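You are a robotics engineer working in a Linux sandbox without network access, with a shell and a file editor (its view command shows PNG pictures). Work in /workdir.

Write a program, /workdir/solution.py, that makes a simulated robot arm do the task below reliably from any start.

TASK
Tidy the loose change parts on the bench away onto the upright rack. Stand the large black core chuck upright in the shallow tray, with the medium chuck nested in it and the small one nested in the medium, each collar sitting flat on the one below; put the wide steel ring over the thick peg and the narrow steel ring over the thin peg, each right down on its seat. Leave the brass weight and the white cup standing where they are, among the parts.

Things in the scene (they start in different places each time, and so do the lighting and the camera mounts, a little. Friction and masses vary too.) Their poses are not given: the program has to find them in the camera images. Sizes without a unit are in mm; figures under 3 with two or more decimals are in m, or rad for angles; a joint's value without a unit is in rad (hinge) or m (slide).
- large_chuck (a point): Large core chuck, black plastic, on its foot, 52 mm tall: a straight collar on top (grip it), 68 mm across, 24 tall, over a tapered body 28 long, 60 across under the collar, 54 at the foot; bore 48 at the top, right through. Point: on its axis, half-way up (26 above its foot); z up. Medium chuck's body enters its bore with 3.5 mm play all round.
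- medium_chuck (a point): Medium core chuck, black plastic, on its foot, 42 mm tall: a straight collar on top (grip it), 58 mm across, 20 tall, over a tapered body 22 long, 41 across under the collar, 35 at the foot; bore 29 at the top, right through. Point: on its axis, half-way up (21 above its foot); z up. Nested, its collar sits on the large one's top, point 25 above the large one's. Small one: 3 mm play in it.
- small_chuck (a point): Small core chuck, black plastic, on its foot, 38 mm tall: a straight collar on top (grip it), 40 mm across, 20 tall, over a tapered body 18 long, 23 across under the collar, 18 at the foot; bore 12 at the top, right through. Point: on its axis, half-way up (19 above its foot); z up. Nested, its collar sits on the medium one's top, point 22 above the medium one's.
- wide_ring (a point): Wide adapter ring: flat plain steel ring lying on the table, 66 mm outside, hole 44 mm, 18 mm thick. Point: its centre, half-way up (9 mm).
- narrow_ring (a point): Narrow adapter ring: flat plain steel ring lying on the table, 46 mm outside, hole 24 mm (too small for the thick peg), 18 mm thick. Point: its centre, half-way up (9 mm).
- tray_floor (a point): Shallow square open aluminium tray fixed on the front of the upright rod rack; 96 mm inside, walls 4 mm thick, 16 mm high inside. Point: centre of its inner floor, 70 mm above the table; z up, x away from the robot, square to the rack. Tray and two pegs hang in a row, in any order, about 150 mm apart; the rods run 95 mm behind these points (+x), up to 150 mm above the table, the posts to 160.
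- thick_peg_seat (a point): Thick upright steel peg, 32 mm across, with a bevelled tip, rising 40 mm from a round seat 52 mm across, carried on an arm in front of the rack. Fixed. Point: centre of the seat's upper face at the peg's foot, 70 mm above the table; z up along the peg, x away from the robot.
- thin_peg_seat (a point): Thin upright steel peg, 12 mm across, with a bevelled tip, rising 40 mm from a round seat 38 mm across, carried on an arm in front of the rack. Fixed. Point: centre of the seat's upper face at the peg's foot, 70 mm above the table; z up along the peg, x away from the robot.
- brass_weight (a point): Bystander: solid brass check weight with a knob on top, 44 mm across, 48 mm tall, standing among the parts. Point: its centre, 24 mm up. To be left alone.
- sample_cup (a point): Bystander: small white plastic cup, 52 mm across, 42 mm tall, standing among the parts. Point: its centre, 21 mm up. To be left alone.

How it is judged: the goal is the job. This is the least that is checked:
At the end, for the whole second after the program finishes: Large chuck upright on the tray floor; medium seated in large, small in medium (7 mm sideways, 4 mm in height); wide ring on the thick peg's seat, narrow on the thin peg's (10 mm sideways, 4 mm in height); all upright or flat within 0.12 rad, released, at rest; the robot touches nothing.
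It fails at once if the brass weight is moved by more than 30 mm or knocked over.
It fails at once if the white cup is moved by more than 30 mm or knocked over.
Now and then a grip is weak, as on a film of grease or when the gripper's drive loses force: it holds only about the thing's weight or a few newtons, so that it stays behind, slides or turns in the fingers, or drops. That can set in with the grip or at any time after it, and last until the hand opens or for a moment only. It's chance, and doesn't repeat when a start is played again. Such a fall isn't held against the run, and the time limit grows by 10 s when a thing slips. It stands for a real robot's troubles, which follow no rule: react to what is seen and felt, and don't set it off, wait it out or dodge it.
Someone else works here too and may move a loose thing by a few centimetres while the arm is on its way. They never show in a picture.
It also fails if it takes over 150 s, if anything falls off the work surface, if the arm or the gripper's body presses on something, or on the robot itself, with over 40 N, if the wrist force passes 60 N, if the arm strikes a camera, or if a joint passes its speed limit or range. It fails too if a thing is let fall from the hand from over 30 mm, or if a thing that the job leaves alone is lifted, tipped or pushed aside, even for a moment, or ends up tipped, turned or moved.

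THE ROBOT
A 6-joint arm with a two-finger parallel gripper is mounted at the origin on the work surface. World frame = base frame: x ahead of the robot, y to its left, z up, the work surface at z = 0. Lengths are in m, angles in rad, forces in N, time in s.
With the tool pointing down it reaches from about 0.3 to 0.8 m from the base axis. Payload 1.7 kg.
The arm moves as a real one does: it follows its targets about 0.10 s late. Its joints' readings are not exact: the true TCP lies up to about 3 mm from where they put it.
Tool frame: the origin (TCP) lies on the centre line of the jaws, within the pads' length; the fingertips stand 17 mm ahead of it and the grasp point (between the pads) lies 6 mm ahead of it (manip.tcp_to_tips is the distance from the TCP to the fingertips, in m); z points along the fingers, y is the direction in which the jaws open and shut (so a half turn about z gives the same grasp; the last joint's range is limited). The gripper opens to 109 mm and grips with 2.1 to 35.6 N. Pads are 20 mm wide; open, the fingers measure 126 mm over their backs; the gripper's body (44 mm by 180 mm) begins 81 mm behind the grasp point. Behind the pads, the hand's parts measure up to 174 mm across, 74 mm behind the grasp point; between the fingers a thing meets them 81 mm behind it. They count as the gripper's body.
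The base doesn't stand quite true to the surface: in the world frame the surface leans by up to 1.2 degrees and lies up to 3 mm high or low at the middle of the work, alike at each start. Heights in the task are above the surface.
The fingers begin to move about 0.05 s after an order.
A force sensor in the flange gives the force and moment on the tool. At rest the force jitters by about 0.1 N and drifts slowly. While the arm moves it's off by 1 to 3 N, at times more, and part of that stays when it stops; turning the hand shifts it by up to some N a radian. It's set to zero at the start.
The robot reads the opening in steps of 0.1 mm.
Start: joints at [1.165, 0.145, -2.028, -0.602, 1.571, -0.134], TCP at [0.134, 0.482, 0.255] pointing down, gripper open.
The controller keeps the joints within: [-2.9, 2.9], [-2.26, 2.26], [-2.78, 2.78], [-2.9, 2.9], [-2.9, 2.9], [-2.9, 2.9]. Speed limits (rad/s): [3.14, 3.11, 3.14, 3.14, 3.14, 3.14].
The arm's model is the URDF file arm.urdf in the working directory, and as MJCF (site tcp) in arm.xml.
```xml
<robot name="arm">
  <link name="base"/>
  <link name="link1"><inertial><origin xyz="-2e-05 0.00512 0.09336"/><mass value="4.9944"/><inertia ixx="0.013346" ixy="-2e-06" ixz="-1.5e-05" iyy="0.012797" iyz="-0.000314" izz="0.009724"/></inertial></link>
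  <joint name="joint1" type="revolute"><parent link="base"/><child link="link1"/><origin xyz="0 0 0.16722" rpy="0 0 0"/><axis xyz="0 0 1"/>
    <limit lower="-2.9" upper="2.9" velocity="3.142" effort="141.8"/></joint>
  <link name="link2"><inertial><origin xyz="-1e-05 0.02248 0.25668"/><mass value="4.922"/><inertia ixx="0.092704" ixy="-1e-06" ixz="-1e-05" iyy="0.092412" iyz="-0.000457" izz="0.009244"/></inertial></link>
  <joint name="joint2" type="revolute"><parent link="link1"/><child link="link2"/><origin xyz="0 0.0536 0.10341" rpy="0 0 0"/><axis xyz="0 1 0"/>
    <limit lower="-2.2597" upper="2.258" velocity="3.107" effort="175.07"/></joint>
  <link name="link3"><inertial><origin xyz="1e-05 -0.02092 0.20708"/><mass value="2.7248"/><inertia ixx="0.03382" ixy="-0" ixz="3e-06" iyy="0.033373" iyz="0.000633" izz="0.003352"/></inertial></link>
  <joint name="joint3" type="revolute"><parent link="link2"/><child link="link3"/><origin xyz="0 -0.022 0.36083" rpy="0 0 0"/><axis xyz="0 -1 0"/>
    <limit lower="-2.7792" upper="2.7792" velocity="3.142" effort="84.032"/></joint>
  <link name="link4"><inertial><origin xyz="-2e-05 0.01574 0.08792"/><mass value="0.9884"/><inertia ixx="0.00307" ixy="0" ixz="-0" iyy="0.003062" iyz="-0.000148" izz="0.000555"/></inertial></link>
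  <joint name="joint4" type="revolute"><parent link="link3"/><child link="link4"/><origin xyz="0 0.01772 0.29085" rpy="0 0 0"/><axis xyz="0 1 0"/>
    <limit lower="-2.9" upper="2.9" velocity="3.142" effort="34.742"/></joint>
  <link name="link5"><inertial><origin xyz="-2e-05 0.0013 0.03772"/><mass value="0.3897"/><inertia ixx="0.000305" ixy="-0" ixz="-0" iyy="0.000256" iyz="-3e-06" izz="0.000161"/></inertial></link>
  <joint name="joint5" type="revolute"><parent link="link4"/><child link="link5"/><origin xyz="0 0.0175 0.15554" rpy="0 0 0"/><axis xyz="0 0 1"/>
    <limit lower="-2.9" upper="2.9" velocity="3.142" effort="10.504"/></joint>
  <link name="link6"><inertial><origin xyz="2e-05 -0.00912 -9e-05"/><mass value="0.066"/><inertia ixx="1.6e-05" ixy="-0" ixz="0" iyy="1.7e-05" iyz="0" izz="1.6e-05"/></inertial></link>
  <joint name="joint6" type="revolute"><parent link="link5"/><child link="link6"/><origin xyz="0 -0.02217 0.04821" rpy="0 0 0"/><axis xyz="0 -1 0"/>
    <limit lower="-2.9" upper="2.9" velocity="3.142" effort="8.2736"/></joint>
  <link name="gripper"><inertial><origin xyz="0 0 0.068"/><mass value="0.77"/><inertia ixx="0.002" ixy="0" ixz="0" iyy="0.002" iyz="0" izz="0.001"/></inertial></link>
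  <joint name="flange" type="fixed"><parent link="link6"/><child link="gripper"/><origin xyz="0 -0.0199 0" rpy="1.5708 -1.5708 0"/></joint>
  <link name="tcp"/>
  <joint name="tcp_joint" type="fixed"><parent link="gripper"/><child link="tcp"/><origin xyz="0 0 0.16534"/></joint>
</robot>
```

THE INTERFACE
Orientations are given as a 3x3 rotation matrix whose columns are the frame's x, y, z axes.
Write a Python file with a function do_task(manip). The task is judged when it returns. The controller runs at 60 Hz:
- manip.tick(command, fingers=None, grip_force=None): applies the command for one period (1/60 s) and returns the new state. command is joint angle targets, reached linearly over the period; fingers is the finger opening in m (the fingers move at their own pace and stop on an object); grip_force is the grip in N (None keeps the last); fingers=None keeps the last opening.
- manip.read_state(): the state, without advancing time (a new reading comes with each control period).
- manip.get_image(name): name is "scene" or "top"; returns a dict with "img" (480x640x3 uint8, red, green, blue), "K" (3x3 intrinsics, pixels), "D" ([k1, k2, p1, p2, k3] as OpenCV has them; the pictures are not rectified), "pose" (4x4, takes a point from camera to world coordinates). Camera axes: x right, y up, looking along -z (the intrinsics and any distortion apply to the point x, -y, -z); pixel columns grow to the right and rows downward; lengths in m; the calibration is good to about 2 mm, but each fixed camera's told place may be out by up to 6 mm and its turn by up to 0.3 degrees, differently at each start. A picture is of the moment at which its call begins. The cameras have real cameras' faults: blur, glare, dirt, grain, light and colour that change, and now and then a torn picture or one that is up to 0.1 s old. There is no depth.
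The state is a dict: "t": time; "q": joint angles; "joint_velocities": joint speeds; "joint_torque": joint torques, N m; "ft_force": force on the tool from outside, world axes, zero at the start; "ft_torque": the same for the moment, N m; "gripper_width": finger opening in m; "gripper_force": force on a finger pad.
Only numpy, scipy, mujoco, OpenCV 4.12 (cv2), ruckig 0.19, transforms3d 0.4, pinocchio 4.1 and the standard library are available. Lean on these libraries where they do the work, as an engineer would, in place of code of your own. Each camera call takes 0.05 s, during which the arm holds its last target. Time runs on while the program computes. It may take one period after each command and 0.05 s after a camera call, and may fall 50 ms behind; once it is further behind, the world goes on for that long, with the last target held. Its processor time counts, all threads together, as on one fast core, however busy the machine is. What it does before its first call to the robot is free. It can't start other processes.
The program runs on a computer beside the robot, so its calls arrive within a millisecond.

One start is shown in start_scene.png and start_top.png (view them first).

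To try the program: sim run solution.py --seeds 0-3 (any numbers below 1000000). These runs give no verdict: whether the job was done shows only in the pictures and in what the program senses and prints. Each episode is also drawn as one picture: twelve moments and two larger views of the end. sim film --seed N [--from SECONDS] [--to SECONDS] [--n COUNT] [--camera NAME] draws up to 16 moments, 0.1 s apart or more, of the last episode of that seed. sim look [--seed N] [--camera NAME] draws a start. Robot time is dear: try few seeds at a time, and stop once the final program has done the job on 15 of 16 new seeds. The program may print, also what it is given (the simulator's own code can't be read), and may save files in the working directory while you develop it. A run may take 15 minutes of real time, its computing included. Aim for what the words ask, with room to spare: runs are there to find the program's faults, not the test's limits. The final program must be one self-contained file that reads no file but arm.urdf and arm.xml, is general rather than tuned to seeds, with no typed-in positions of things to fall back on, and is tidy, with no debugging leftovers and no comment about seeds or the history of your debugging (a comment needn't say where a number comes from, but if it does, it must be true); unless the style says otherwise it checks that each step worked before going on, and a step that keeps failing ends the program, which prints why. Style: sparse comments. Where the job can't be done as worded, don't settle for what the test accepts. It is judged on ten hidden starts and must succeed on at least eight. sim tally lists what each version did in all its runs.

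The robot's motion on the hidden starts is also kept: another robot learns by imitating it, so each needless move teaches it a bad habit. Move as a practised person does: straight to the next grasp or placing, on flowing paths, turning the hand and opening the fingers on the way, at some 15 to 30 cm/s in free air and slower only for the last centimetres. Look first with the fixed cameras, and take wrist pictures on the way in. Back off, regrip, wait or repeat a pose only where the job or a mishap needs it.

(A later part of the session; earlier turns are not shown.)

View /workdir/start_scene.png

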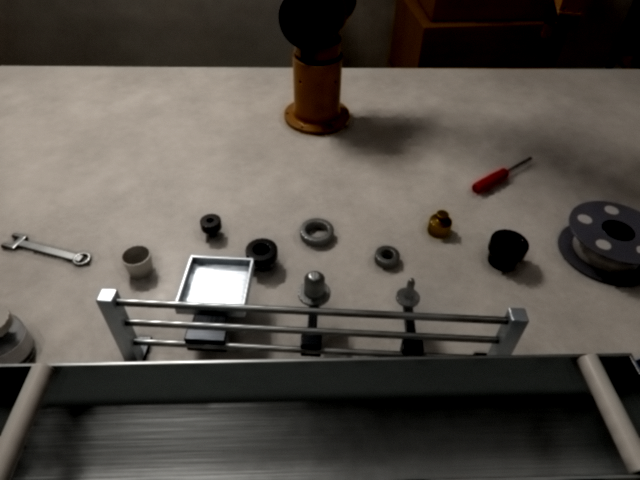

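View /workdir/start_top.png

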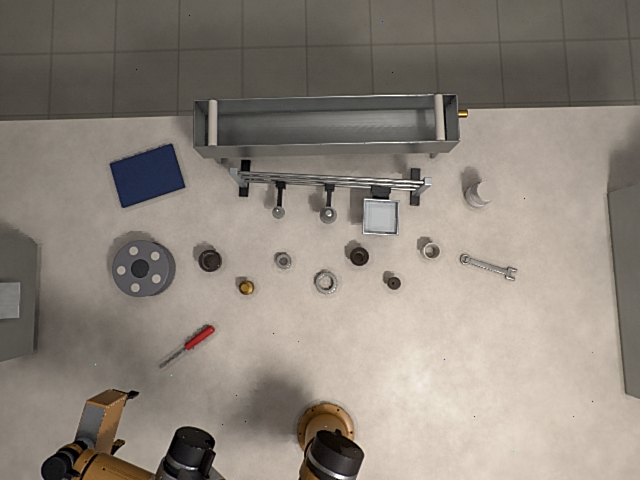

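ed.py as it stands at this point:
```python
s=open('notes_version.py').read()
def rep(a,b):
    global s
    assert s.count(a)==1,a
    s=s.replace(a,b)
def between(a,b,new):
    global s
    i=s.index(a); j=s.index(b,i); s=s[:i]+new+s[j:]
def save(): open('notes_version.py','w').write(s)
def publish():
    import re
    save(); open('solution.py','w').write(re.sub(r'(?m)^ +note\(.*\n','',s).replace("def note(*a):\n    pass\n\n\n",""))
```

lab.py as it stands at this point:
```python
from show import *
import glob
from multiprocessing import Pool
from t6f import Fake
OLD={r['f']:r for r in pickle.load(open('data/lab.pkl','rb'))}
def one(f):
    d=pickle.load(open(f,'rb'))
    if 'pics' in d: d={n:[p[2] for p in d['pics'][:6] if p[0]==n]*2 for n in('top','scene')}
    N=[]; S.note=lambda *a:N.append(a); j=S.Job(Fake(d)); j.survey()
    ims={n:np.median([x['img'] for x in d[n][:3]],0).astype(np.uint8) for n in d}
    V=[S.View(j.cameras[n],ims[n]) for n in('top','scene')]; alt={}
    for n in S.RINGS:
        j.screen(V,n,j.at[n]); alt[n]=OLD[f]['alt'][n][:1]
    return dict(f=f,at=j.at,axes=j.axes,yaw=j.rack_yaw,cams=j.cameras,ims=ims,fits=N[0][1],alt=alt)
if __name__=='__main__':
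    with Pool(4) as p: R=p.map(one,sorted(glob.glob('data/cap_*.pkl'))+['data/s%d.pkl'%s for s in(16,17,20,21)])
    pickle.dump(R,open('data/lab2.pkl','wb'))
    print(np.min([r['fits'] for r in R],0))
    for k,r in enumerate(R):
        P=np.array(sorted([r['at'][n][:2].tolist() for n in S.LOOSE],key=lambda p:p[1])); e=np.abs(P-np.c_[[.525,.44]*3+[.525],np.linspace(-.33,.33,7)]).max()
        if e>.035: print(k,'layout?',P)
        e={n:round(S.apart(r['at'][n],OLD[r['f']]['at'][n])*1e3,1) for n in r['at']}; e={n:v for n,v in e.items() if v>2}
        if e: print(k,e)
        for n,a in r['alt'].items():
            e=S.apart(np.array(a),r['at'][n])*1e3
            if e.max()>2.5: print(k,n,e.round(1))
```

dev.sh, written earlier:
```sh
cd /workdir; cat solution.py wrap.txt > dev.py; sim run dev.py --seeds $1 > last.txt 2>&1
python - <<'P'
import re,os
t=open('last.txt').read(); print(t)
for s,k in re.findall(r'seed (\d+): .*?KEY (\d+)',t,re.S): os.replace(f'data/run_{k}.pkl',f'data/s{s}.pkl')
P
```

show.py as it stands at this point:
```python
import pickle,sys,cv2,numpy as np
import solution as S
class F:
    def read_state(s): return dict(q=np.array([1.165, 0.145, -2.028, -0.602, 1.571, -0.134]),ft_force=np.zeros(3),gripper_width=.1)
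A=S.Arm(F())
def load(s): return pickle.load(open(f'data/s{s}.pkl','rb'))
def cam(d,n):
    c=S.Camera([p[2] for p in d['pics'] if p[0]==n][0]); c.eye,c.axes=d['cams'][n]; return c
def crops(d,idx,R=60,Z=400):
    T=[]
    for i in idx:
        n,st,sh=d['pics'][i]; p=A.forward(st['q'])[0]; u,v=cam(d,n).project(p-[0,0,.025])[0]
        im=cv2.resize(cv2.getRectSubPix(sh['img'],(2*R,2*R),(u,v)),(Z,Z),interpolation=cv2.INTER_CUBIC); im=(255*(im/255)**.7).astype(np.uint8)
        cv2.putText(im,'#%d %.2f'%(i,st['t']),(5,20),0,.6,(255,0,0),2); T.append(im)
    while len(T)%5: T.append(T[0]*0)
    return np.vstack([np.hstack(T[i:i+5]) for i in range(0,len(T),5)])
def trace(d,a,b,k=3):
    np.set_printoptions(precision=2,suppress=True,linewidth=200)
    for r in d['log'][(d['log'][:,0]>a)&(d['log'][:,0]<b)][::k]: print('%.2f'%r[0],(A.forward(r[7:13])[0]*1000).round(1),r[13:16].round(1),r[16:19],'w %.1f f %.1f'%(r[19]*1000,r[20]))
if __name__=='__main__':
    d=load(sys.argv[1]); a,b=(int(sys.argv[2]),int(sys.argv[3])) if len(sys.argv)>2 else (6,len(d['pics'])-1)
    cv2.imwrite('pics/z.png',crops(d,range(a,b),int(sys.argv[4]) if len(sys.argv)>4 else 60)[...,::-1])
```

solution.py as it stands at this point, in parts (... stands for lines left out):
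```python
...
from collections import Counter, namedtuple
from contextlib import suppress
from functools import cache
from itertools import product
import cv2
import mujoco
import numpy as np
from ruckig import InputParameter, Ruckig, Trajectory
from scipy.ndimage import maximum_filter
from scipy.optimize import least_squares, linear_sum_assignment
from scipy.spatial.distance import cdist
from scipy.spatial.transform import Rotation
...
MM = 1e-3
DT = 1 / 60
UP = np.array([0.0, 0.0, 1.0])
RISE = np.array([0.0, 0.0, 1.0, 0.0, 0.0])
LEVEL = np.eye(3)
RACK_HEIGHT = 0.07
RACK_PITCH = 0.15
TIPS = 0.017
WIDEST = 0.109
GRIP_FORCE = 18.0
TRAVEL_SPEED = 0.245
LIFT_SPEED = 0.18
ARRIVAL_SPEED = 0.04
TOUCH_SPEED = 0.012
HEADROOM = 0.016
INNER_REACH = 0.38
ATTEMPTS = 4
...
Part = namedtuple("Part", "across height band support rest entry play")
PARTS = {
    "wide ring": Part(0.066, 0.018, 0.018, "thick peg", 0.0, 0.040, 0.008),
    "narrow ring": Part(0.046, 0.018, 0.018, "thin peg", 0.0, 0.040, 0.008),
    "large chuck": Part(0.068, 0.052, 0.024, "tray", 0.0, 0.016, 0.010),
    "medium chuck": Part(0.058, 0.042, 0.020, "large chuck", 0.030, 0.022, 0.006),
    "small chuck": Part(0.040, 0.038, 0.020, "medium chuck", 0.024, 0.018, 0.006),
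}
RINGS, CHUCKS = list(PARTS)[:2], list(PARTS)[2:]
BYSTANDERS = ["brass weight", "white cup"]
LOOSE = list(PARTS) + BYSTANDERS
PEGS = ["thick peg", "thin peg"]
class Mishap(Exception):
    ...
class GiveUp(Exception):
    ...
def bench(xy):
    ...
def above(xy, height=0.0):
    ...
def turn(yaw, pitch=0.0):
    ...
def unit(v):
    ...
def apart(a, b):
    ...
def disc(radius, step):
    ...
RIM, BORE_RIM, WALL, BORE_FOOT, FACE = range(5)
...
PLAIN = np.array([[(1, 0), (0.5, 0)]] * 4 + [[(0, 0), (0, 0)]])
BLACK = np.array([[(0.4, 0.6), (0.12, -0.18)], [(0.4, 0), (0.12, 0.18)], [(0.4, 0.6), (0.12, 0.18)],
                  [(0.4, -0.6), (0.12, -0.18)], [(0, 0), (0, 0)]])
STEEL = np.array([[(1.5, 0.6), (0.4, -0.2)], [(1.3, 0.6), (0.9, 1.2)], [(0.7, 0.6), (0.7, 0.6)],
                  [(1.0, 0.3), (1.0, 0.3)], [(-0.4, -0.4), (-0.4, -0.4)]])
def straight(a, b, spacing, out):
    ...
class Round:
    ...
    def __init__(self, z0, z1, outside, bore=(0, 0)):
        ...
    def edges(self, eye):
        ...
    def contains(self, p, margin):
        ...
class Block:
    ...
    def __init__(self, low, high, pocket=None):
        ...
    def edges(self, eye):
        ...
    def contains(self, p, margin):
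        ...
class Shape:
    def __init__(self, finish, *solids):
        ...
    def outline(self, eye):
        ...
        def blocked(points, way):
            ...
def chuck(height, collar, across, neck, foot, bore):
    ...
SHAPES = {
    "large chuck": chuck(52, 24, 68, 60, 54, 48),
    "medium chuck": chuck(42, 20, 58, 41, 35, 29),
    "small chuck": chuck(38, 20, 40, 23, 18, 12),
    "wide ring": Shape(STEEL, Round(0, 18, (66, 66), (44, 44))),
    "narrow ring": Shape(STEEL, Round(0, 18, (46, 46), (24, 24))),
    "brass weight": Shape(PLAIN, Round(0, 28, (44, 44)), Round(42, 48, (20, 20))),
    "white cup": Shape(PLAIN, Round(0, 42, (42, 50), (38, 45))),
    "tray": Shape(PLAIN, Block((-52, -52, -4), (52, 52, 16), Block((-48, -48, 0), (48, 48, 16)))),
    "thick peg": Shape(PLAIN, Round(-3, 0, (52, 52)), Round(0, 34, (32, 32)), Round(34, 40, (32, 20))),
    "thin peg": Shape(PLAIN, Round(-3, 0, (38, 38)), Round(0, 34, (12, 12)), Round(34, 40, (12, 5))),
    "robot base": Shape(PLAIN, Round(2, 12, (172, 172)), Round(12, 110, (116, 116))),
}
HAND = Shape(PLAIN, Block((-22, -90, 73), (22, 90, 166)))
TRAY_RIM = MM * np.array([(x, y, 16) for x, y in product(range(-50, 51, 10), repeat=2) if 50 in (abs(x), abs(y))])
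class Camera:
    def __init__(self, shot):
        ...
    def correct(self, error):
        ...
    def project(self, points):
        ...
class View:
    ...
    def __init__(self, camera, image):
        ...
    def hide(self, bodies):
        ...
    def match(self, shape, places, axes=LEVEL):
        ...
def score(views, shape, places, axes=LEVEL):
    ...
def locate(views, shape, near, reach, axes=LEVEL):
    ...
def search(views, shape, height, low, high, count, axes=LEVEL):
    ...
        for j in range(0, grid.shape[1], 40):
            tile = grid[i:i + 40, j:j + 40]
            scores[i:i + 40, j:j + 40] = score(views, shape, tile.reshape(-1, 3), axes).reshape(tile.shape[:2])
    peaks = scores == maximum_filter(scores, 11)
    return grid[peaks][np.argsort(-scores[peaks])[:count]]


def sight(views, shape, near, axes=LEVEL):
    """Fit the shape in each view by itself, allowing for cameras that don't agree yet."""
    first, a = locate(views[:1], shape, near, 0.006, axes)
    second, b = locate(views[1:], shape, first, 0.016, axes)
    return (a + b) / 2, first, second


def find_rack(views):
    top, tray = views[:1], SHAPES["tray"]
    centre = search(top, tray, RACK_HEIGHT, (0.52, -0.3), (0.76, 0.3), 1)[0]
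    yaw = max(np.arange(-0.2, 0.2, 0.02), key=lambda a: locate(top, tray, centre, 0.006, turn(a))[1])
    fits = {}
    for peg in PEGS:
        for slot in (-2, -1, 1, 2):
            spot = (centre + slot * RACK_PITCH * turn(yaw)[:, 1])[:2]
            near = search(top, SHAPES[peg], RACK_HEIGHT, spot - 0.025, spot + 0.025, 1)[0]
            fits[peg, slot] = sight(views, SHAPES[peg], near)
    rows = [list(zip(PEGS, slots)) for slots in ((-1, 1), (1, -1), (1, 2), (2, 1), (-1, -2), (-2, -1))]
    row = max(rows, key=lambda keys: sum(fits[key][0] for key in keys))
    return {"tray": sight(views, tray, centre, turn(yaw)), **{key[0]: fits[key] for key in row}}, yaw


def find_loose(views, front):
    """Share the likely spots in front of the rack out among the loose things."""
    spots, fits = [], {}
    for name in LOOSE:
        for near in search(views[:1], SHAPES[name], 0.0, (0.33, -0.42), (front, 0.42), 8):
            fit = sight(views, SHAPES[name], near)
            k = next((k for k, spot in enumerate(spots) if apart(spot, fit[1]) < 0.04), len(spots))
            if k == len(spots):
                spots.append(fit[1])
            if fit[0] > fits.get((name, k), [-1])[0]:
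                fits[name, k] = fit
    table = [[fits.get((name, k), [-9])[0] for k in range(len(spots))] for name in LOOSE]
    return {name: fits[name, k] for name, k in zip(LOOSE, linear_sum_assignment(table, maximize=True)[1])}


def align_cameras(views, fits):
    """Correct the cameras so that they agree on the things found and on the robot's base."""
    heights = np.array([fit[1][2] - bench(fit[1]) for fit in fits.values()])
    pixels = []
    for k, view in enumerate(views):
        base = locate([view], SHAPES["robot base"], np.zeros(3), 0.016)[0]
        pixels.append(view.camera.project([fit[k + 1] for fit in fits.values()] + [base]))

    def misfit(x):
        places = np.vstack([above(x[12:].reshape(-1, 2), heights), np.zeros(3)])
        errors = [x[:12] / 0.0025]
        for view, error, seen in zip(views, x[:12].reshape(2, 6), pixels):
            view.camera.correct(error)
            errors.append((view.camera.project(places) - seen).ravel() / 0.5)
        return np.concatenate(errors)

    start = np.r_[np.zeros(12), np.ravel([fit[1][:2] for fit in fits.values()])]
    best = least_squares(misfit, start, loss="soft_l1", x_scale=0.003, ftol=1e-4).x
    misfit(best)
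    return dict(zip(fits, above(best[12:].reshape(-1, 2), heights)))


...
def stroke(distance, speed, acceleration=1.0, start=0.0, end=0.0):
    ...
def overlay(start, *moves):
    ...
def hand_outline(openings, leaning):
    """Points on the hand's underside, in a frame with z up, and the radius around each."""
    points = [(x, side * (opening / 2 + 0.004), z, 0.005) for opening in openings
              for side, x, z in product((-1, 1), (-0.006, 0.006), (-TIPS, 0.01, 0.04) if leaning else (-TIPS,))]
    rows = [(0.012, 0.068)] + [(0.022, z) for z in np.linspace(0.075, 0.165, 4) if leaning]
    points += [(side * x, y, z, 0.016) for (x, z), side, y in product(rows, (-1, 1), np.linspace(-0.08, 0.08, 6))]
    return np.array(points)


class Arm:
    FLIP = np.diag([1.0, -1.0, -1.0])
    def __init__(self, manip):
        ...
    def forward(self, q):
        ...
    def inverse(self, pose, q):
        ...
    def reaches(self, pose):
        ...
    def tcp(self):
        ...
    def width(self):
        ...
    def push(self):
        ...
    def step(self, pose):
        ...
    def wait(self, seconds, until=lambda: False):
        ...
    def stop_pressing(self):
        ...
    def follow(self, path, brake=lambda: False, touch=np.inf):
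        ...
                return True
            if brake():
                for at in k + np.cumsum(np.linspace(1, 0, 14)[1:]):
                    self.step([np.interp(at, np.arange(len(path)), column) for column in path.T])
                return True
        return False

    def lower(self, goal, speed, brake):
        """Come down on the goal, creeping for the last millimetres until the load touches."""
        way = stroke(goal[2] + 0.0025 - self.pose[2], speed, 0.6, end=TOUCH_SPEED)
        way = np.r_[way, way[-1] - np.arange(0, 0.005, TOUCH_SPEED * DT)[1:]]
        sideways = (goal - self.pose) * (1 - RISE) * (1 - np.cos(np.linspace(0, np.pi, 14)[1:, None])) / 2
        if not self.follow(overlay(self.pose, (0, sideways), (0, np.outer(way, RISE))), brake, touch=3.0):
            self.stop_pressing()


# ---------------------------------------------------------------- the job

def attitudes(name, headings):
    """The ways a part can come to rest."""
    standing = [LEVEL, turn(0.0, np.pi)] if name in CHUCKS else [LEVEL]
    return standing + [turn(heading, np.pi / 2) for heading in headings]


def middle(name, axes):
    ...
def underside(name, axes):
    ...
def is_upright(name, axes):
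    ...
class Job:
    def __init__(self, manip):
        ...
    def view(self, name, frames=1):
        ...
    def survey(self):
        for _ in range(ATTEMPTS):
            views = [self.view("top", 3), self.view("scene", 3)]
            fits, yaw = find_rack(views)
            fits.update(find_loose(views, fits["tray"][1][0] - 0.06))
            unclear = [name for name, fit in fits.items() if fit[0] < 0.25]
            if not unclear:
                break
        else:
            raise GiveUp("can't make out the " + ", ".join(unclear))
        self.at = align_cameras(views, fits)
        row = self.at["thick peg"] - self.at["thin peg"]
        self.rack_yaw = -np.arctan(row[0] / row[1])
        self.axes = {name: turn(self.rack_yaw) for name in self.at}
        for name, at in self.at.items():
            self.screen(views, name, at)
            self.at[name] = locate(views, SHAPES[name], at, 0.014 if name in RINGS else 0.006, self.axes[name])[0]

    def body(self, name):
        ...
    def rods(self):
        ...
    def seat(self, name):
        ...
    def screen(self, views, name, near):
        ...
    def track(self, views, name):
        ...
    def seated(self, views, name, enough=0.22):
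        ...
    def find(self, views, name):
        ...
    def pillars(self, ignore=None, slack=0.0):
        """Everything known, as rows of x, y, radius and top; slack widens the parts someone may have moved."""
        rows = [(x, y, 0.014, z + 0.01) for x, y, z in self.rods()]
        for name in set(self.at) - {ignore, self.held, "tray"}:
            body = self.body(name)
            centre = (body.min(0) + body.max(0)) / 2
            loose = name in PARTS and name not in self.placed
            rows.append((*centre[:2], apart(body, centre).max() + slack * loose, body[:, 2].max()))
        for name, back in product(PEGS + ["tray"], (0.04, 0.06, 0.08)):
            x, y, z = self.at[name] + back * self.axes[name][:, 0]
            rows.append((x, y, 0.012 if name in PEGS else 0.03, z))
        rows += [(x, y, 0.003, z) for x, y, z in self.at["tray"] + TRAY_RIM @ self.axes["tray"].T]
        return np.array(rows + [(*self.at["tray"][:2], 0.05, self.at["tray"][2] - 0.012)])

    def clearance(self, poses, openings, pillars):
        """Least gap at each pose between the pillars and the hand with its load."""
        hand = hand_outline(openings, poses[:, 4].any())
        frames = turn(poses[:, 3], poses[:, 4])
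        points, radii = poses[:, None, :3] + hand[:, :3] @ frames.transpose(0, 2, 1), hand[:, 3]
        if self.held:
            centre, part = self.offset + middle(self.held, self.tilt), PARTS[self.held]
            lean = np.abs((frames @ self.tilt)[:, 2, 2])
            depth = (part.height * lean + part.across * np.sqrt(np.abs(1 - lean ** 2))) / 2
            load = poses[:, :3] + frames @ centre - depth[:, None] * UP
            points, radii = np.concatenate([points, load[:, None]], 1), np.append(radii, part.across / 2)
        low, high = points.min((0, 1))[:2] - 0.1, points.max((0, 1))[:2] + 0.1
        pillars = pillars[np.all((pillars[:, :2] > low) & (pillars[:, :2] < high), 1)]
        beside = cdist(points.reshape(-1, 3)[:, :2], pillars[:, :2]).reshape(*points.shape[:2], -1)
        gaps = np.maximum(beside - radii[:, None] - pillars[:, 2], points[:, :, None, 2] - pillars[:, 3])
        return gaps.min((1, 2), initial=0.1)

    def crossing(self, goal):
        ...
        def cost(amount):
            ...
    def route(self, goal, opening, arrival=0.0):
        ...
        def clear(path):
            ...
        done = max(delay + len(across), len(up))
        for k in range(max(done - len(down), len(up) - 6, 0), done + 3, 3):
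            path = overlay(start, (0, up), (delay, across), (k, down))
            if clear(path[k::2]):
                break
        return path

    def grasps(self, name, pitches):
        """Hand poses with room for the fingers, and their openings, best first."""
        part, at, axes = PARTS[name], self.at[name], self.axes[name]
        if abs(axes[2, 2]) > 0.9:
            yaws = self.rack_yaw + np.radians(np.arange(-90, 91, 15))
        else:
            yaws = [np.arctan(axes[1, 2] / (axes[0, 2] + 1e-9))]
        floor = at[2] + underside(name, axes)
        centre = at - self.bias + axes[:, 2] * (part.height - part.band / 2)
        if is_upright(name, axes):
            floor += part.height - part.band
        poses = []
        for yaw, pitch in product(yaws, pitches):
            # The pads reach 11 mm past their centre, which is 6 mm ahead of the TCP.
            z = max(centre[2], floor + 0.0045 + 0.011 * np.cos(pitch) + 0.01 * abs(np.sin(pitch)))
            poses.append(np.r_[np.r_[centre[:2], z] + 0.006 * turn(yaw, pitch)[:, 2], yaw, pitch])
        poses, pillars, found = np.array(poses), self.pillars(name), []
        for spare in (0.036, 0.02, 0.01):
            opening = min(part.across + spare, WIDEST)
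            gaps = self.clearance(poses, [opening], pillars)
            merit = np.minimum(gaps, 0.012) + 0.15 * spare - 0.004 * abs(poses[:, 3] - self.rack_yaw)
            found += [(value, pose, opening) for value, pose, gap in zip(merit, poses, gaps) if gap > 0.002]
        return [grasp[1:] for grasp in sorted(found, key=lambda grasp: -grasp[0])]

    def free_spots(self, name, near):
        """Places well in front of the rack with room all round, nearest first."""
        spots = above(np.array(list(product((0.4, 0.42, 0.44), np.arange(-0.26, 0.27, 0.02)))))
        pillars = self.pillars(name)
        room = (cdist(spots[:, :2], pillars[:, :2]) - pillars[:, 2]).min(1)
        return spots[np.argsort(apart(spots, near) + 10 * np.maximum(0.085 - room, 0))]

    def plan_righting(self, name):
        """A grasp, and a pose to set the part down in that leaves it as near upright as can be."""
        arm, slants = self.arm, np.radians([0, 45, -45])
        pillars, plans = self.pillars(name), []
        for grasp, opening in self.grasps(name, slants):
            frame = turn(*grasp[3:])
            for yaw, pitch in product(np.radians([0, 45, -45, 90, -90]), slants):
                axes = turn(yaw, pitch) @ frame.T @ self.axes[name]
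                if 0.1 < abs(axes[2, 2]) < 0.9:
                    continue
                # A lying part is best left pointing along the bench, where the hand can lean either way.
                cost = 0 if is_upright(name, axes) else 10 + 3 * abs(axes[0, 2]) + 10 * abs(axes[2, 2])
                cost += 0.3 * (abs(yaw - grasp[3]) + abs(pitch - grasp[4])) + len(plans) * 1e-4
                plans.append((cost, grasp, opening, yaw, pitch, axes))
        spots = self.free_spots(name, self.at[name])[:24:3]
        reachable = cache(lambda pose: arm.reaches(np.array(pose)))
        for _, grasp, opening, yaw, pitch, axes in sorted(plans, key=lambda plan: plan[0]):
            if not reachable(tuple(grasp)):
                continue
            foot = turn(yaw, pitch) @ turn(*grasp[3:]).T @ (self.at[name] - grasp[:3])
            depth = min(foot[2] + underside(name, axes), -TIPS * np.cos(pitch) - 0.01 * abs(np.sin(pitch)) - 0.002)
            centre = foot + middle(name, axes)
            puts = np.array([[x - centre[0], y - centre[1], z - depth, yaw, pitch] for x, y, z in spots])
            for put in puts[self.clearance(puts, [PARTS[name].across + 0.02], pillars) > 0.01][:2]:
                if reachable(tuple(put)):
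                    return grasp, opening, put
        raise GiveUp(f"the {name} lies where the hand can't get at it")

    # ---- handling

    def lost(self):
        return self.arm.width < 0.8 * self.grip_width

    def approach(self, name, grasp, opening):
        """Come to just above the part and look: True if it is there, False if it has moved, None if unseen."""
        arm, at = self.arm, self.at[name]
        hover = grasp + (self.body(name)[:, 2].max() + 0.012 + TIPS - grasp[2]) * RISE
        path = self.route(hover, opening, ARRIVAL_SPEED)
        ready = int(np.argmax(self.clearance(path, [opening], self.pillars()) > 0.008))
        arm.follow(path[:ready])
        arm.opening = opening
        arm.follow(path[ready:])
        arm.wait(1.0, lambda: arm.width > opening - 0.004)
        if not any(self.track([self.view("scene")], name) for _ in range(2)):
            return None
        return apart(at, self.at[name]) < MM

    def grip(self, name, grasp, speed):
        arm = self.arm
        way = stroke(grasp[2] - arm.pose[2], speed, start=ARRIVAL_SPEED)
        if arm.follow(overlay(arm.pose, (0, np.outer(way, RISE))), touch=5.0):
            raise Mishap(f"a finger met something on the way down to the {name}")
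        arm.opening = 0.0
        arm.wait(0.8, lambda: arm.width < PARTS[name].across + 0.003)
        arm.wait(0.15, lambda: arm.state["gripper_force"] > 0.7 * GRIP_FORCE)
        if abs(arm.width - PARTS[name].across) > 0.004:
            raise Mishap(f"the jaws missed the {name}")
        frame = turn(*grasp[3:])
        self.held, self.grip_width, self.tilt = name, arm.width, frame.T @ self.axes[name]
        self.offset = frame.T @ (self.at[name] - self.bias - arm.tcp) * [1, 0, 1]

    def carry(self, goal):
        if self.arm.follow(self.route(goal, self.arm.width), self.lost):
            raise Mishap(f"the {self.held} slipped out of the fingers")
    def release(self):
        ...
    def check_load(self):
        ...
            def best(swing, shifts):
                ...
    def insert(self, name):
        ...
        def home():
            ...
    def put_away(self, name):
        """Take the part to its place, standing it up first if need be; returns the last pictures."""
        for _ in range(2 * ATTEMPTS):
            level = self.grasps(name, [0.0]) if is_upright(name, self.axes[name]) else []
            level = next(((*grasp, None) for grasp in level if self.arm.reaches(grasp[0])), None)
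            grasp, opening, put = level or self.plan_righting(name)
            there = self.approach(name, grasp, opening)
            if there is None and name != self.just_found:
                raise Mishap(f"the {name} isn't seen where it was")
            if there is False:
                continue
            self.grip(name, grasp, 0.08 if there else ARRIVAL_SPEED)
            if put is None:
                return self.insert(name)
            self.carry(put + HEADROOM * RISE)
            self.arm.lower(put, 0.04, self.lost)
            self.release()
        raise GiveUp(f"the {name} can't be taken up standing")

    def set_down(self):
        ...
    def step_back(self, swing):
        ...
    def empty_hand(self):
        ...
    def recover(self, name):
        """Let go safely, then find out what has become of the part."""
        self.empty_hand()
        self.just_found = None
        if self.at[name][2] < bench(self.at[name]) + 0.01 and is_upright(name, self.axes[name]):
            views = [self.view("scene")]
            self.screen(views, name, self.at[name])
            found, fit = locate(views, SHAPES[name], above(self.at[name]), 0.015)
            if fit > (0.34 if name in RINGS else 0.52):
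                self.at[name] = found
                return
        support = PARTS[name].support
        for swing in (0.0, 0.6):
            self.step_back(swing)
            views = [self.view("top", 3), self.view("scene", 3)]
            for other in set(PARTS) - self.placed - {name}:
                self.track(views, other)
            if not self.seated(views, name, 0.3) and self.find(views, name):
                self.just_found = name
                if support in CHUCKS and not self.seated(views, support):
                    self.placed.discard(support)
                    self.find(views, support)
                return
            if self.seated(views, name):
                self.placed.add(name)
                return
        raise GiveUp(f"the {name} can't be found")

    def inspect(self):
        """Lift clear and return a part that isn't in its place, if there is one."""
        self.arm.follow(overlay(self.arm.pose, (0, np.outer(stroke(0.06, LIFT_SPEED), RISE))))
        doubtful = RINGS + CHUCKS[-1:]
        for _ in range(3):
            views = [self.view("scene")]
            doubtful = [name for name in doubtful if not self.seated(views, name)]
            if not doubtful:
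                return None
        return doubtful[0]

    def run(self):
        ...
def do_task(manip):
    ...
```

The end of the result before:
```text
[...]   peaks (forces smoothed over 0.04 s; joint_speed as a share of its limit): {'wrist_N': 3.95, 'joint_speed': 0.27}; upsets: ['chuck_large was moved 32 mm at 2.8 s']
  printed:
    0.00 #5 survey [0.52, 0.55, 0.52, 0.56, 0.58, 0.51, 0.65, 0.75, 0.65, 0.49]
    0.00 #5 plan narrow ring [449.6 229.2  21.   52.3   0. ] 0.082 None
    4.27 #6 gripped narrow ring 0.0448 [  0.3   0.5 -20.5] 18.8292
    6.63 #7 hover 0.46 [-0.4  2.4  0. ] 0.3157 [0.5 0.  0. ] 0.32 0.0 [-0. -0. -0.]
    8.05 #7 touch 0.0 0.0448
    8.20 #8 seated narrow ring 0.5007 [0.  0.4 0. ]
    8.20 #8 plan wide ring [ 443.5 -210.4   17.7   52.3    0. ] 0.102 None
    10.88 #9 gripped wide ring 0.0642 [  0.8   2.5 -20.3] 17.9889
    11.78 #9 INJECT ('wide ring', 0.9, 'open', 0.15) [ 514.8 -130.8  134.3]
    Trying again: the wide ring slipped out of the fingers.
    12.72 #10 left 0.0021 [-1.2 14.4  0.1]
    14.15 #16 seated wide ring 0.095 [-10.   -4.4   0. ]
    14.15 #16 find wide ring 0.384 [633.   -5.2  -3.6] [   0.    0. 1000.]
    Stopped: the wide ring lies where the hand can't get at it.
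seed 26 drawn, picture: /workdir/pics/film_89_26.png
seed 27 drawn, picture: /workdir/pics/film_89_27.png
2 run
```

```bash
cd /workdir; grep track last.txt | head -6; python - <<'E'
from show import *
d=load(26); c=cam(d,'scene'); T=[]
for i in (3,6,14,15):
    im=d['pics'][i][2]['img']; big=cv2.resize(im,None,fx=6,fy=6,interpolation=cv2.INTER_CUBIC); at=S.above([.5221,.1008])
    for p in c.project(at+S.SHAPES['narrow ring'].outline(c.eye-at)[0]): cv2.circle(big,tuple(int(x) for x in p*6+2.5),1,(0,255,0),-1)
    u,v=(c.project(at)[0]*6).astype(int); T.append(big[v-280:v+200,u-240:u+240])
B=[cv2.resize(load(s)['pics'][i][2]['img'][120:360,160:480],(480,360)) for s in(26,27) for i in(-1,-2)]
cv2.imwrite('pics/z.png',np.vstack([np.hstack(T),np.hstack(B)])[...,::-1])
E
```

View /workdir/pics/z.png

```text
    4.06 #6 track wide narrow ring 0.1992 0.1992 [-0.8  1.2  0. ]
    4.06 #6 track narrow ring 0.1992 [-0.8  1.2  0. ]
    4.06 #7 track wide narrow ring 0.1888 0.1888 [-0.8  1.2  0. ]
    4.06 #7 track narrow ring 0.1888 [-0.8  1.2  0. ]
    5.86 #14 track wide wide ring 0.4365 0.4365 [0. 0. 0.]
    5.86 #14 track wide ring 0.4365 [0. 0. 0.]
```

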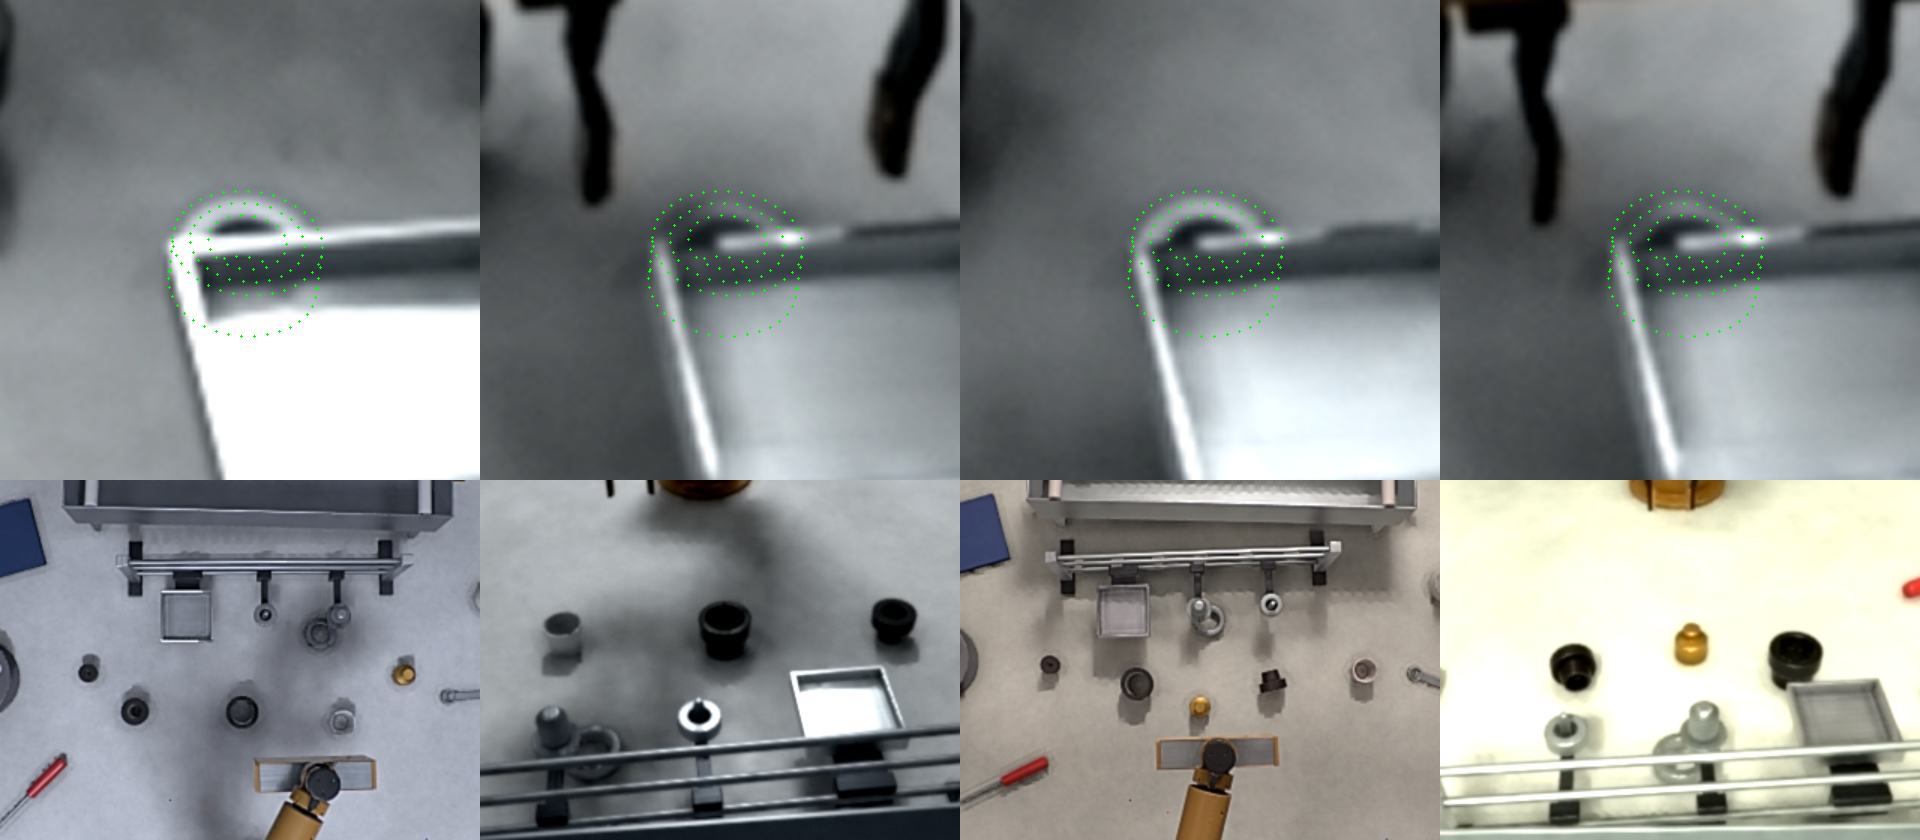

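```bash
cd /workdir; python - <<'E'
from ed import rep,between,publish
# occlusion-aware survey
between("def sight(","def find_rack",'''Sighting = namedtuple("Sighting", "fit places shown")


def sight(views, shape, near, axes=LEVEL):
    """Fit the shape in each view by itself, allowing for cameras that don't agree yet."""
    first, a = locate(views[:1], shape, near, 0.006, axes)
    second, b = locate(views[1:], shape, first, 0.016, axes)
    shown = views[1].match(shape, second[None], axes)[1][0]
    return Sighting((a + b * shown) / (1 + shown), (first, second), shown)


''')
rep("sum(fits[key][0] for key in keys)","sum(fits[key].fit for key in keys)")
between("            fit = sight(views, SHAPES[name], near)\n            k =","    return {name: fits[name, k]",'''            seen = sight(views, SHAPES[name], near)
            k = next((k for k, spot in enumerate(spots) if apart(spot, near) < 0.04), len(spots))
            if k == len(spots):
                spots.append(near)
            if (name, k) not in fits or seen.fit > fits[name, k].fit:
                fits[name, k] = seen
    table = [[fits[name, k].fit if (name, k) in fits else -9 for k in range(len(spots))] for name in LOOSE]
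''')
between("    heights = np.array([fit[1][2]","    best = least_squares",'''    first = np.array([seen.places[0] for seen in fits.values()])
    heights = first[:, 2] - bench(first)
    trust = np.array([[1, seen.shown ** 3] for seen in fits.values()] + [[1, 1]]).T[..., None]
    pixels = []
    for k, view in enumerate(views):
        base = locate([view], SHAPES["robot base"], np.zeros(3), 0.016)[0]
        pixels.append(view.camera.project([seen.places[k] for seen in fits.values()] + [base]))

    def misfit(x):
        places = np.vstack([above(x[12:].reshape(-1, 2), heights), np.zeros(3)])
        errors = [x[:12] / 0.0025]
        for view, error, seen, weight in zip(views, x[:12].reshape(2, 6), pixels, trust):
            view.camera.correct(error)
            errors.append((weight * (view.camera.project(places) - seen)).ravel() / 0.5)
        return np.concatenate(errors)

    start = np.r_[np.zeros(12), first[:, :2].ravel()]
''')
rep("""            fits.update(find_loose(views, fits["tray"][1][0] - 0.06))
            unclear = [name for name, fit in fits.items() if fit[0] < 0.25]""","""            views[1].hide([seen.places[1] + SHAPES[name].points @ turn(yaw).T for name, seen in fits.items()])
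            fits.update(find_loose(views, fits["tray"].places[0][0] - 0.06))
            unclear = [name for name, seen in fits.items() if seen.fit < 0.25]""")
# hidden parts
between('        """Come to just above','    def grip(','''        """Come to just above the part and look: True if it is there, False if it has moved, None if hidden."""
        arm, at = self.arm, self.at[name]
        entry = grasp.pose - grasp.slide
        hover = entry + (self.body(name)[:, 2].max() + 0.012 + TIPS - entry[2]) * RISE
        path = self.route(hover, grasp.opening, ARRIVAL_SPEED)
        ready = int(np.argmax(self.clearance(path, [grasp.opening], self.pillars()) > 0.008))
        arm.follow(path[:ready])
        arm.opening = grasp.opening
        arm.follow(path[ready:])
        arm.wait(1.0, lambda: arm.width > grasp.opening - 0.004)
        for _ in range(2):
            view = self.view("scene")
            if self.track([view], name):
                return bool(apart(at, self.at[name]) < MM)
            if name == self.just_found or view.match(SHAPES[name], at[None], self.axes[name])[1] < 0.5:
                return None
        raise Mishap(f"the {name} isn't seen where it was")

''')
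rep("def approach(self, name, grasp, opening):","def approach(self, name, grasp):")
rep("""        way = stroke(grasp[2] - arm.pose[2], speed, start=ARRIVAL_SPEED)
""","""        way = stroke(grasp.pose[2] - arm.pose[2], speed, start=ARRIVAL_SPEED)
""")
rep("""        arm.opening = 0.0
""","""        arm.shift(grasp.slide, 0.06)
        arm.opening = 0.0
""")
rep("""        frame = turn(*grasp[3:])
        self.held,""","""        frame = turn(*grasp.pose[3:])
        self.held,""")
rep("""* [1, 0, 1]

""","""* [1, 0, 1]
        if grasp.slide.any():
            arm.shift(0.005 * RISE - grasp.slide, 0.08)

""")
rep("""    def lower(self""","""    def shift(self, change, speed):
        length = np.linalg.norm(change)
        if length:
            self.follow(self.pose + np.outer(stroke(length, speed), change / length))

    def lower(self""")
rep("self.arm.follow(overlay(self.arm.pose, (0, np.outer(stroke(0.06, LIFT_SPEED), RISE))))","self.arm.shift(0.06 * RISE, LIFT_SPEED)")
between("            level = self.grasps(name, [0.0])","            if put is None:",'''            level = self.grasps(name, [0.0]) if is_upright(name, self.axes[name]) else []
            grasp = next((grasp for grasp in level if self.arm.reaches(grasp.pose)), None)
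            grasp, put = (grasp, None) if grasp else self.plan_righting(name)
            note("plan", name, *grasp, put)
            there = self.approach(name, grasp)
            if there is False:
                continue
            self.grip(name, grasp, 0.08 if there else ARRIVAL_SPEED)
''')
# reach under
between("        poses, pillars, found = ","    def free_spots",'''        poses, pillars, found = np.array(poses), self.pillars(name), []
        forwards = np.c_[np.cos(poses[:, 3]), np.sin(poses[:, 3]), np.zeros((len(poses), 3))]
        for spare, slide in product((0.036, 0.02, 0.01), slides):
            opening = min(part.across + spare, WIDEST)
            gaps = self.clearance(poses - slide * forwards, [opening], pillars)
            if slide:
                for back in np.arange(0, slide, 0.015):
                    gaps = np.minimum(gaps, self.clearance(poses - back * forwards, [opening], pillars, True))
                beside = cdist(centre[:2] - slide * forwards[:, :2], pillars[:, :2]) - pillars[:, 2]
                gaps = np.minimum(gaps, beside.min(1) - part.across / 2)
            merit = np.minimum(gaps, 0.012) + 0.15 * spare - 0.004 * abs(poses[:, 3] - self.rack_yaw) - 0.05 * slide
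            found += [(merit[k], Grasp(poses[k], opening, slide * forwards[k])) for k in np.flatnonzero(gaps > 0.002)]
        return [grasp for _, grasp in sorted(found, key=lambda ranked: -ranked[0])]

''')
rep("""    def grasps(self, name, pitches):
        \"\"\"Hand poses with room for the fingers, and their openings, best first.\"\"\"""","""    def grasps(self, name, pitches, slides=(0.0,)):
        \"\"\"Grasps with room for the hand, best first.\"\"\"""")
rep("def attitudes(","""# slide: a level last stretch, for reaching under the rack.
Grasp = namedtuple("Grasp", "pose opening slide")


def attitudes(""")
between('        """A grasp, and a pose to set','        raise GiveUp(f"the {name} lies','''        """A grasp, and a pose that sets the part down in the open and as near upright as can be."""
        arm, slants = self.arm, np.radians([0, 45, -45, -60])
        pillars, plans, tried = self.pillars(name), [], set()
        for rank, grasp in enumerate(self.grasps(name, slants, (0.0, 0.04, 0.07, 0.1))):
            lean = tuple(grasp.pose[3:])
            if lean in tried:
                continue
            tried.add(lean)
            for yaw, pitch in product(np.radians([0, 45, -45, 90, -90]), slants):
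                change = turn(yaw, pitch) @ turn(*lean).T
                axes = change @ self.axes[name]
                if 0.1 < abs(axes[2, 2]) < 0.99:
                    continue
                # A lying part is best left pointing along the bench, where the hand can lean either way.
                cost = 0 if is_upright(name, axes) else 10 + 3 * abs(axes[0, 2]) + 10 * abs(axes[2, 2])
                cost += 0.3 * (abs(yaw - lean[0]) + abs(pitch - lean[1])) + 0.002 * rank
                plans.append((cost, grasp, yaw, pitch, change))
        spots = self.free_spots(name, self.at[name])[:24:3]
        reachable = cache(lambda pose: arm.reaches(np.array(pose)))
        for _, grasp, yaw, pitch, change in sorted(plans, key=lambda plan: plan[0]):
            if not reachable(tuple(grasp.pose)):
                continue
            foot, axes = change @ (self.at[name] - grasp.pose[:3]), change @ self.axes[name]
            depth = min(foot[2] + underside(name, axes), -TIPS * np.cos(pitch) - 0.01 * abs(np.sin(pitch)) - 0.002)
            centre = foot + middle(name, axes)
            puts = np.array([[x - centre[0], y - centre[1], z - depth, yaw, pitch] for x, y, z in spots])
            for put in puts[self.clearance(puts, [PARTS[name].across + 0.02], pillars) > 0.008][:2]:
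                if reachable(tuple(put)):
                    return grasp, put
''')
rep("""    def clearance(self, poses, openings, pillars):
        \"\"\"Least gap at each pose between the pillars and the hand with its load.\"\"\"""","""    def clearance(self, poses, openings, pillars, under=False):
        \"\"\"Least gap at each pose between the pillars and the hand with its load, which may go under the rack.\"\"\"""")
rep("""        return gaps.min((1, 2), initial=0.1)""","""        if under:
            gaps = np.where(pillars[:, 3] > 0.058, np.maximum(gaps, 0.05 - points[:, :, None, 2]), gaps)
        return gaps.min((1, 2), initial=0.1)""")
rep("""0.05, self.at["tray"][2] - 0.012)""","""0.05, self.at["tray"][2] - 0.002)""")
rep("(-TIPS, 0.01, 0.04) if leaning else (-TIPS,))]","np.linspace(-TIPS, 0.06, 6 if leaning else 1))]")
rep("""                self.track(views, other)
""","""                if not self.track(views, other):
                    self.find(views, other)
""")
publish()
E
awk 'length>120{print FILENAME": "FNR": "length}' solution.py; sed -i 's/import solution as S/import notes_version as S/' show.py;  OMP_NUM_THREADS=1 python lab.py; bash dev.sh 26-27 "[('wide ring',0.9,'open',0.15)]" | grep -v -e KEY -e "track" -e hover -e gripped | cut -c1-250
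```

```text
[0.42 0.39 0.42 0.39 0.34 0.5  0.55 0.61 0.44 0.39]
11 {'wide ring': np.float64(2.7)}
11 wide ring [3.3]
26 {'wide ring': np.float64(10.1)}
39 {'narrow ring': np.float64(11.1)}
seed 26: ran (19.72 s, 2.77 s of it while the program computed)
  peaks (forces smoothed over 0.04 s; joint_speed as a share of its limit): {'wrist_N': 4.01, 'joint_speed': 0.73}
  printed:
    0.00 #5 survey [0.55, 0.58, 0.62, 0.49, 0.47, 0.69, 0.61, 0.68, 0.68, 0.6]
    0.00 #5 plan narrow ring [522.3 100.4  19.5  43.4   0. ] 0.082 [0. 0. 0. 0. 0.] None
    8.09 #7 touch -0.0001 0.046
    8.24 #8 seated narrow ring 0.6574 [ 2.8  0.  -0. ]
    8.24 #8 plan wide ring [ 522.6 -101.9   18.    43.4    0. ] 0.102 [0. 0. 0. 0. 0.] None
    11.54 #9 INJECT ('wide ring', 0.9, 'open', 0.15) [ 584.3 -145.2  135.8]
    Trying again: the wide ring slipped out of the fingers.
    12.46 #10 left 0.013 [11.6  8.8 -0. ]
    14.18 #16 seated wide ring 0.1295 [-6.4 -3.2  0. ]
    14.18 #16 find wide ring 0.4122 [ 615.8 -162.    -4.7] [   0.    0. 1000.]
    14.18 #16 plan wide ring [  613.4  -169.8    17.   1090.6 -1047.2] 0.102 [32.3 62.1  0.   0.   0. ] [  401.5   -68.     19.3  1570.8 -1047.2]
    Stopped: the move is beyond the arm's joint limits.
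seed 27: ran (20.89 s, 5.14 s of it while the program computed)
  peaks (forces smoothed over 0.04 s; joint_speed as a share of its limit): {'wrist_N': 3.95, 'joint_speed': 0.27}; upsets: ['chuck_large was moved 32 mm at 2.9 s']
  printed:
    0.00 #5 survey [0.52, 0.55, 0.52, 0.56, 0.58, 0.56, 0.65, 0.75, 0.65, 0.49]
    0.00 #5 plan narrow ring [449.6 229.2  21.   52.3   0. ] 0.082 [0. 0. 0. 0. 0.] None
    8.16 #7 touch 0.0 0.0448
    8.31 #8 seated narrow ring 0.496 [0.4 0.4 0. ]
    8.31 #8 plan wide ring [ 443.6 -210.4   17.7   52.3    0. ] 0.102 [0. 0. 0. 0. 0.] None
    11.89 #9 INJECT ('wide ring', 0.9, 'open', 0.15) [ 514.8 -130.8  134.3]
    Trying again: the wide ring slipped out of the fingers.
    12.81 #10 left 0.009 [-2.  10.4  0.1]
    14.24 #16 find medium chuck 0.6312 [ 531.6 -134.9   25.1] [-608.8 -793.4    0. ]
    14.24 #16 seated wide ring 0.0999 [-8.8 -4.   0. ]
    14.24 #16 find wide ring 0.3956 [642.4 -12.8  -3.7] [   0.    0. 1000.]
    Stopped: the wide ring lies where the hand can't get at it.
seed 26 drawn, picture: /workdir/pics/film_91_26.png
seed 27 drawn, picture: /workdir/pics/film_91_27.png
2 run
```

```bash
cd /workdir; cat > off.py <<'E'
from show import *
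np.set_printoptions(precision=3,suppress=True,linewidth=200)
class K:
    def __init__(s,q): s.st=dict(q=q,ft_force=np.zeros(3),gripper_width=.04,gripper_force=18); s.Q=[q]
    def read_state(s): return s.st
    def tick(s,q,fingers,grip_force): s.st=dict(s.st,q=q,gripper_width=max(fingers,s.w)); s.Q.append(q); return s.st
def job(s):
    d=load(s); k=K(d['pics'][12][1]['q']); k.w=.066; j=S.Job(k); j.at=dict(d['at']); r=j.at['thick peg']-j.at['thin peg']; j.rack_yaw=-np.arctan(r[0]/r[1])
    j.axes={n:S.turn(j.rack_yaw) for n in j.at}; j.placed={'narrow ring'}; j.view=lambda *a:None; j.track=lambda *a:True
    if s==27: j.axes['medium chuck']=S.turn(np.arctan2(-.79,-.61),np.pi/2)
    return j,k
if __name__=='__main__':
  for s in(26,27):
    j,k=job(s); n='wide ring'; print({a:b.round(3).tolist() for a,b in j.at.items()})
    G=j.grasps(n,np.radians([0,45,-45,-60]),(0,.04,.07,.1)); print(len(G),[(np.degrees(g.pose[3:]).round().tolist(),round(np.linalg.norm(g.slide),2),j.arm.reaches(g.pose)) for g in G[:14]])
    try:
        g,put=j.plan_righting(n); print(g,put); j.approach(n,g); j.grip(n,g,.08); j.carry(put+.016*S.RISE); print('ok')
    except S.GiveUp as e: print(e,j.arm.pose,k.Q[-1],(k.Q[-1]-k.Q[-2])*60)
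E
python off.py
```

```text
{'tray': [0.639, 0.117, 0.067], 'thick peg': [0.648, -0.19, 0.065], 'thin peg': [0.643, -0.04, 0.066], 'wide ring': [0.616, -0.162, -0.005], 'narrow ring': [0.646, -0.04, 0.066], 'large chuck': [0.449, 0.001, -0.002], 'medium chuck': [0.445, 0.222, -0.0], 'small chuck': [0.522, 0.323, -0.0], 'brass weight': [0.533, -0.339, -0.005], 'white cup': [0.433, -0.206, -0.004]}
75 [([-13.0, -45.0], np.float64(0.0), np.False_), ([-13.0, -60.0], np.float64(0.0), np.False_), ([2.0, -45.0], np.float64(0.04), np.False_), ([2.0, -60.0], np.float64(0.04), np.False_), ([-13.0, -45.0], np.float64(0.04), np.False_), ([17.0, -45.0], np.float64(0.04), np.False_), ([17.0, -60.0], np.float64(0.04), np.False_), ([2.0, -45.0], np.float64(0.07), np.False_), ([-28.0, -60.0], np.float64(0.0), np.False_), ([2.0, -45.0], np.float64(0.04), np.False_), ([2.0, -60.0], np.float64(0.04), np.False_), ([-13.0, -45.0], np.float64(0.07), np.False_), ([17.0, -45.0], np.float64(0.07), np.False_), ([2.0, -45.0], np.float64(0.1), np.False_)]
Grasp(pose=array([ 0.613, -0.167,  0.017,  1.08 , -1.047]), opening=0.10200000000000001, slide=array([0.033, 0.062, 0.   , 0.   , 0.   ])) [ 0.4   -0.065  0.019  1.571 -1.047]
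the move is beyond the arm's joint limits [ 0.551 -0.212  0.076  0.938 -0.904] [-0.765  0.837 -1.965 -1.065  2.464 -1.782] [-0.083  0.346  1.593  2.79   0.782 -1.84 ]
{'tray': [0.636, 0.17, 0.068], 'thick peg': [0.645, 0.019, 0.067], 'thin peg': [0.653, -0.126, 0.065], 'wide ring': [0.642, -0.013, -0.004], 'narrow ring': [0.654, -0.125, 0.065], 'large chuck': [0.492, 0.142, -0.001], 'medium chuck': [0.532, -0.135, 0.025], 'small chuck': [0.528, 0.325, -0.0], 'brass weight': [0.446, 0.013, -0.002], 'white cup': [0.529, -0.326, -0.005]}
9 [([3.0, -45.0], np.float64(0.07), np.False_), ([3.0, -60.0], np.float64(0.07), np.False_), ([3.0, -45.0], np.float64(0.1), np.False_), ([3.0, -45.0], np.float64(0.07), np.False_), ([3.0, -60.0], np.float64(0.07), np.False_), ([3.0, -45.0], np.float64(0.1), np.False_), ([3.0, -45.0], np.float64(0.07), np.False_), ([3.0, -60.0], np.float64(0.07), np.False_), ([3.0, -45.0], np.float64(0.1), np.False_)]
Traceback (most recent call last):
  File "/workdir/off.py", line 17, in <module>
    g,put=j.plan_righting(n); print(g,put); j.approach(n,g); j.grip(n,g,.08); j.carry(put+.016*S.RISE); print('ok')
          ~~~~~~~~~~~~~~~^^^
  File "/workdir/notes_version.py", line 778, in plan_righting
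    raise GiveUp(f"the {name} lies where the hand can't get at it")
notes_version.GiveUp: the wide ring lies where the hand can't get at it

During handling of the above exception, another exception occurred:

Traceback (most recent call last):
  File "/workdir/off.py", line 18, in <module>
    except S.GiveUp as e: print(e,j.arm.pose,k.Q[-1],(k.Q[-1]-k.Q[-2])*60)
                                                              ~~~^^^^
IndexError: list index out of range
```

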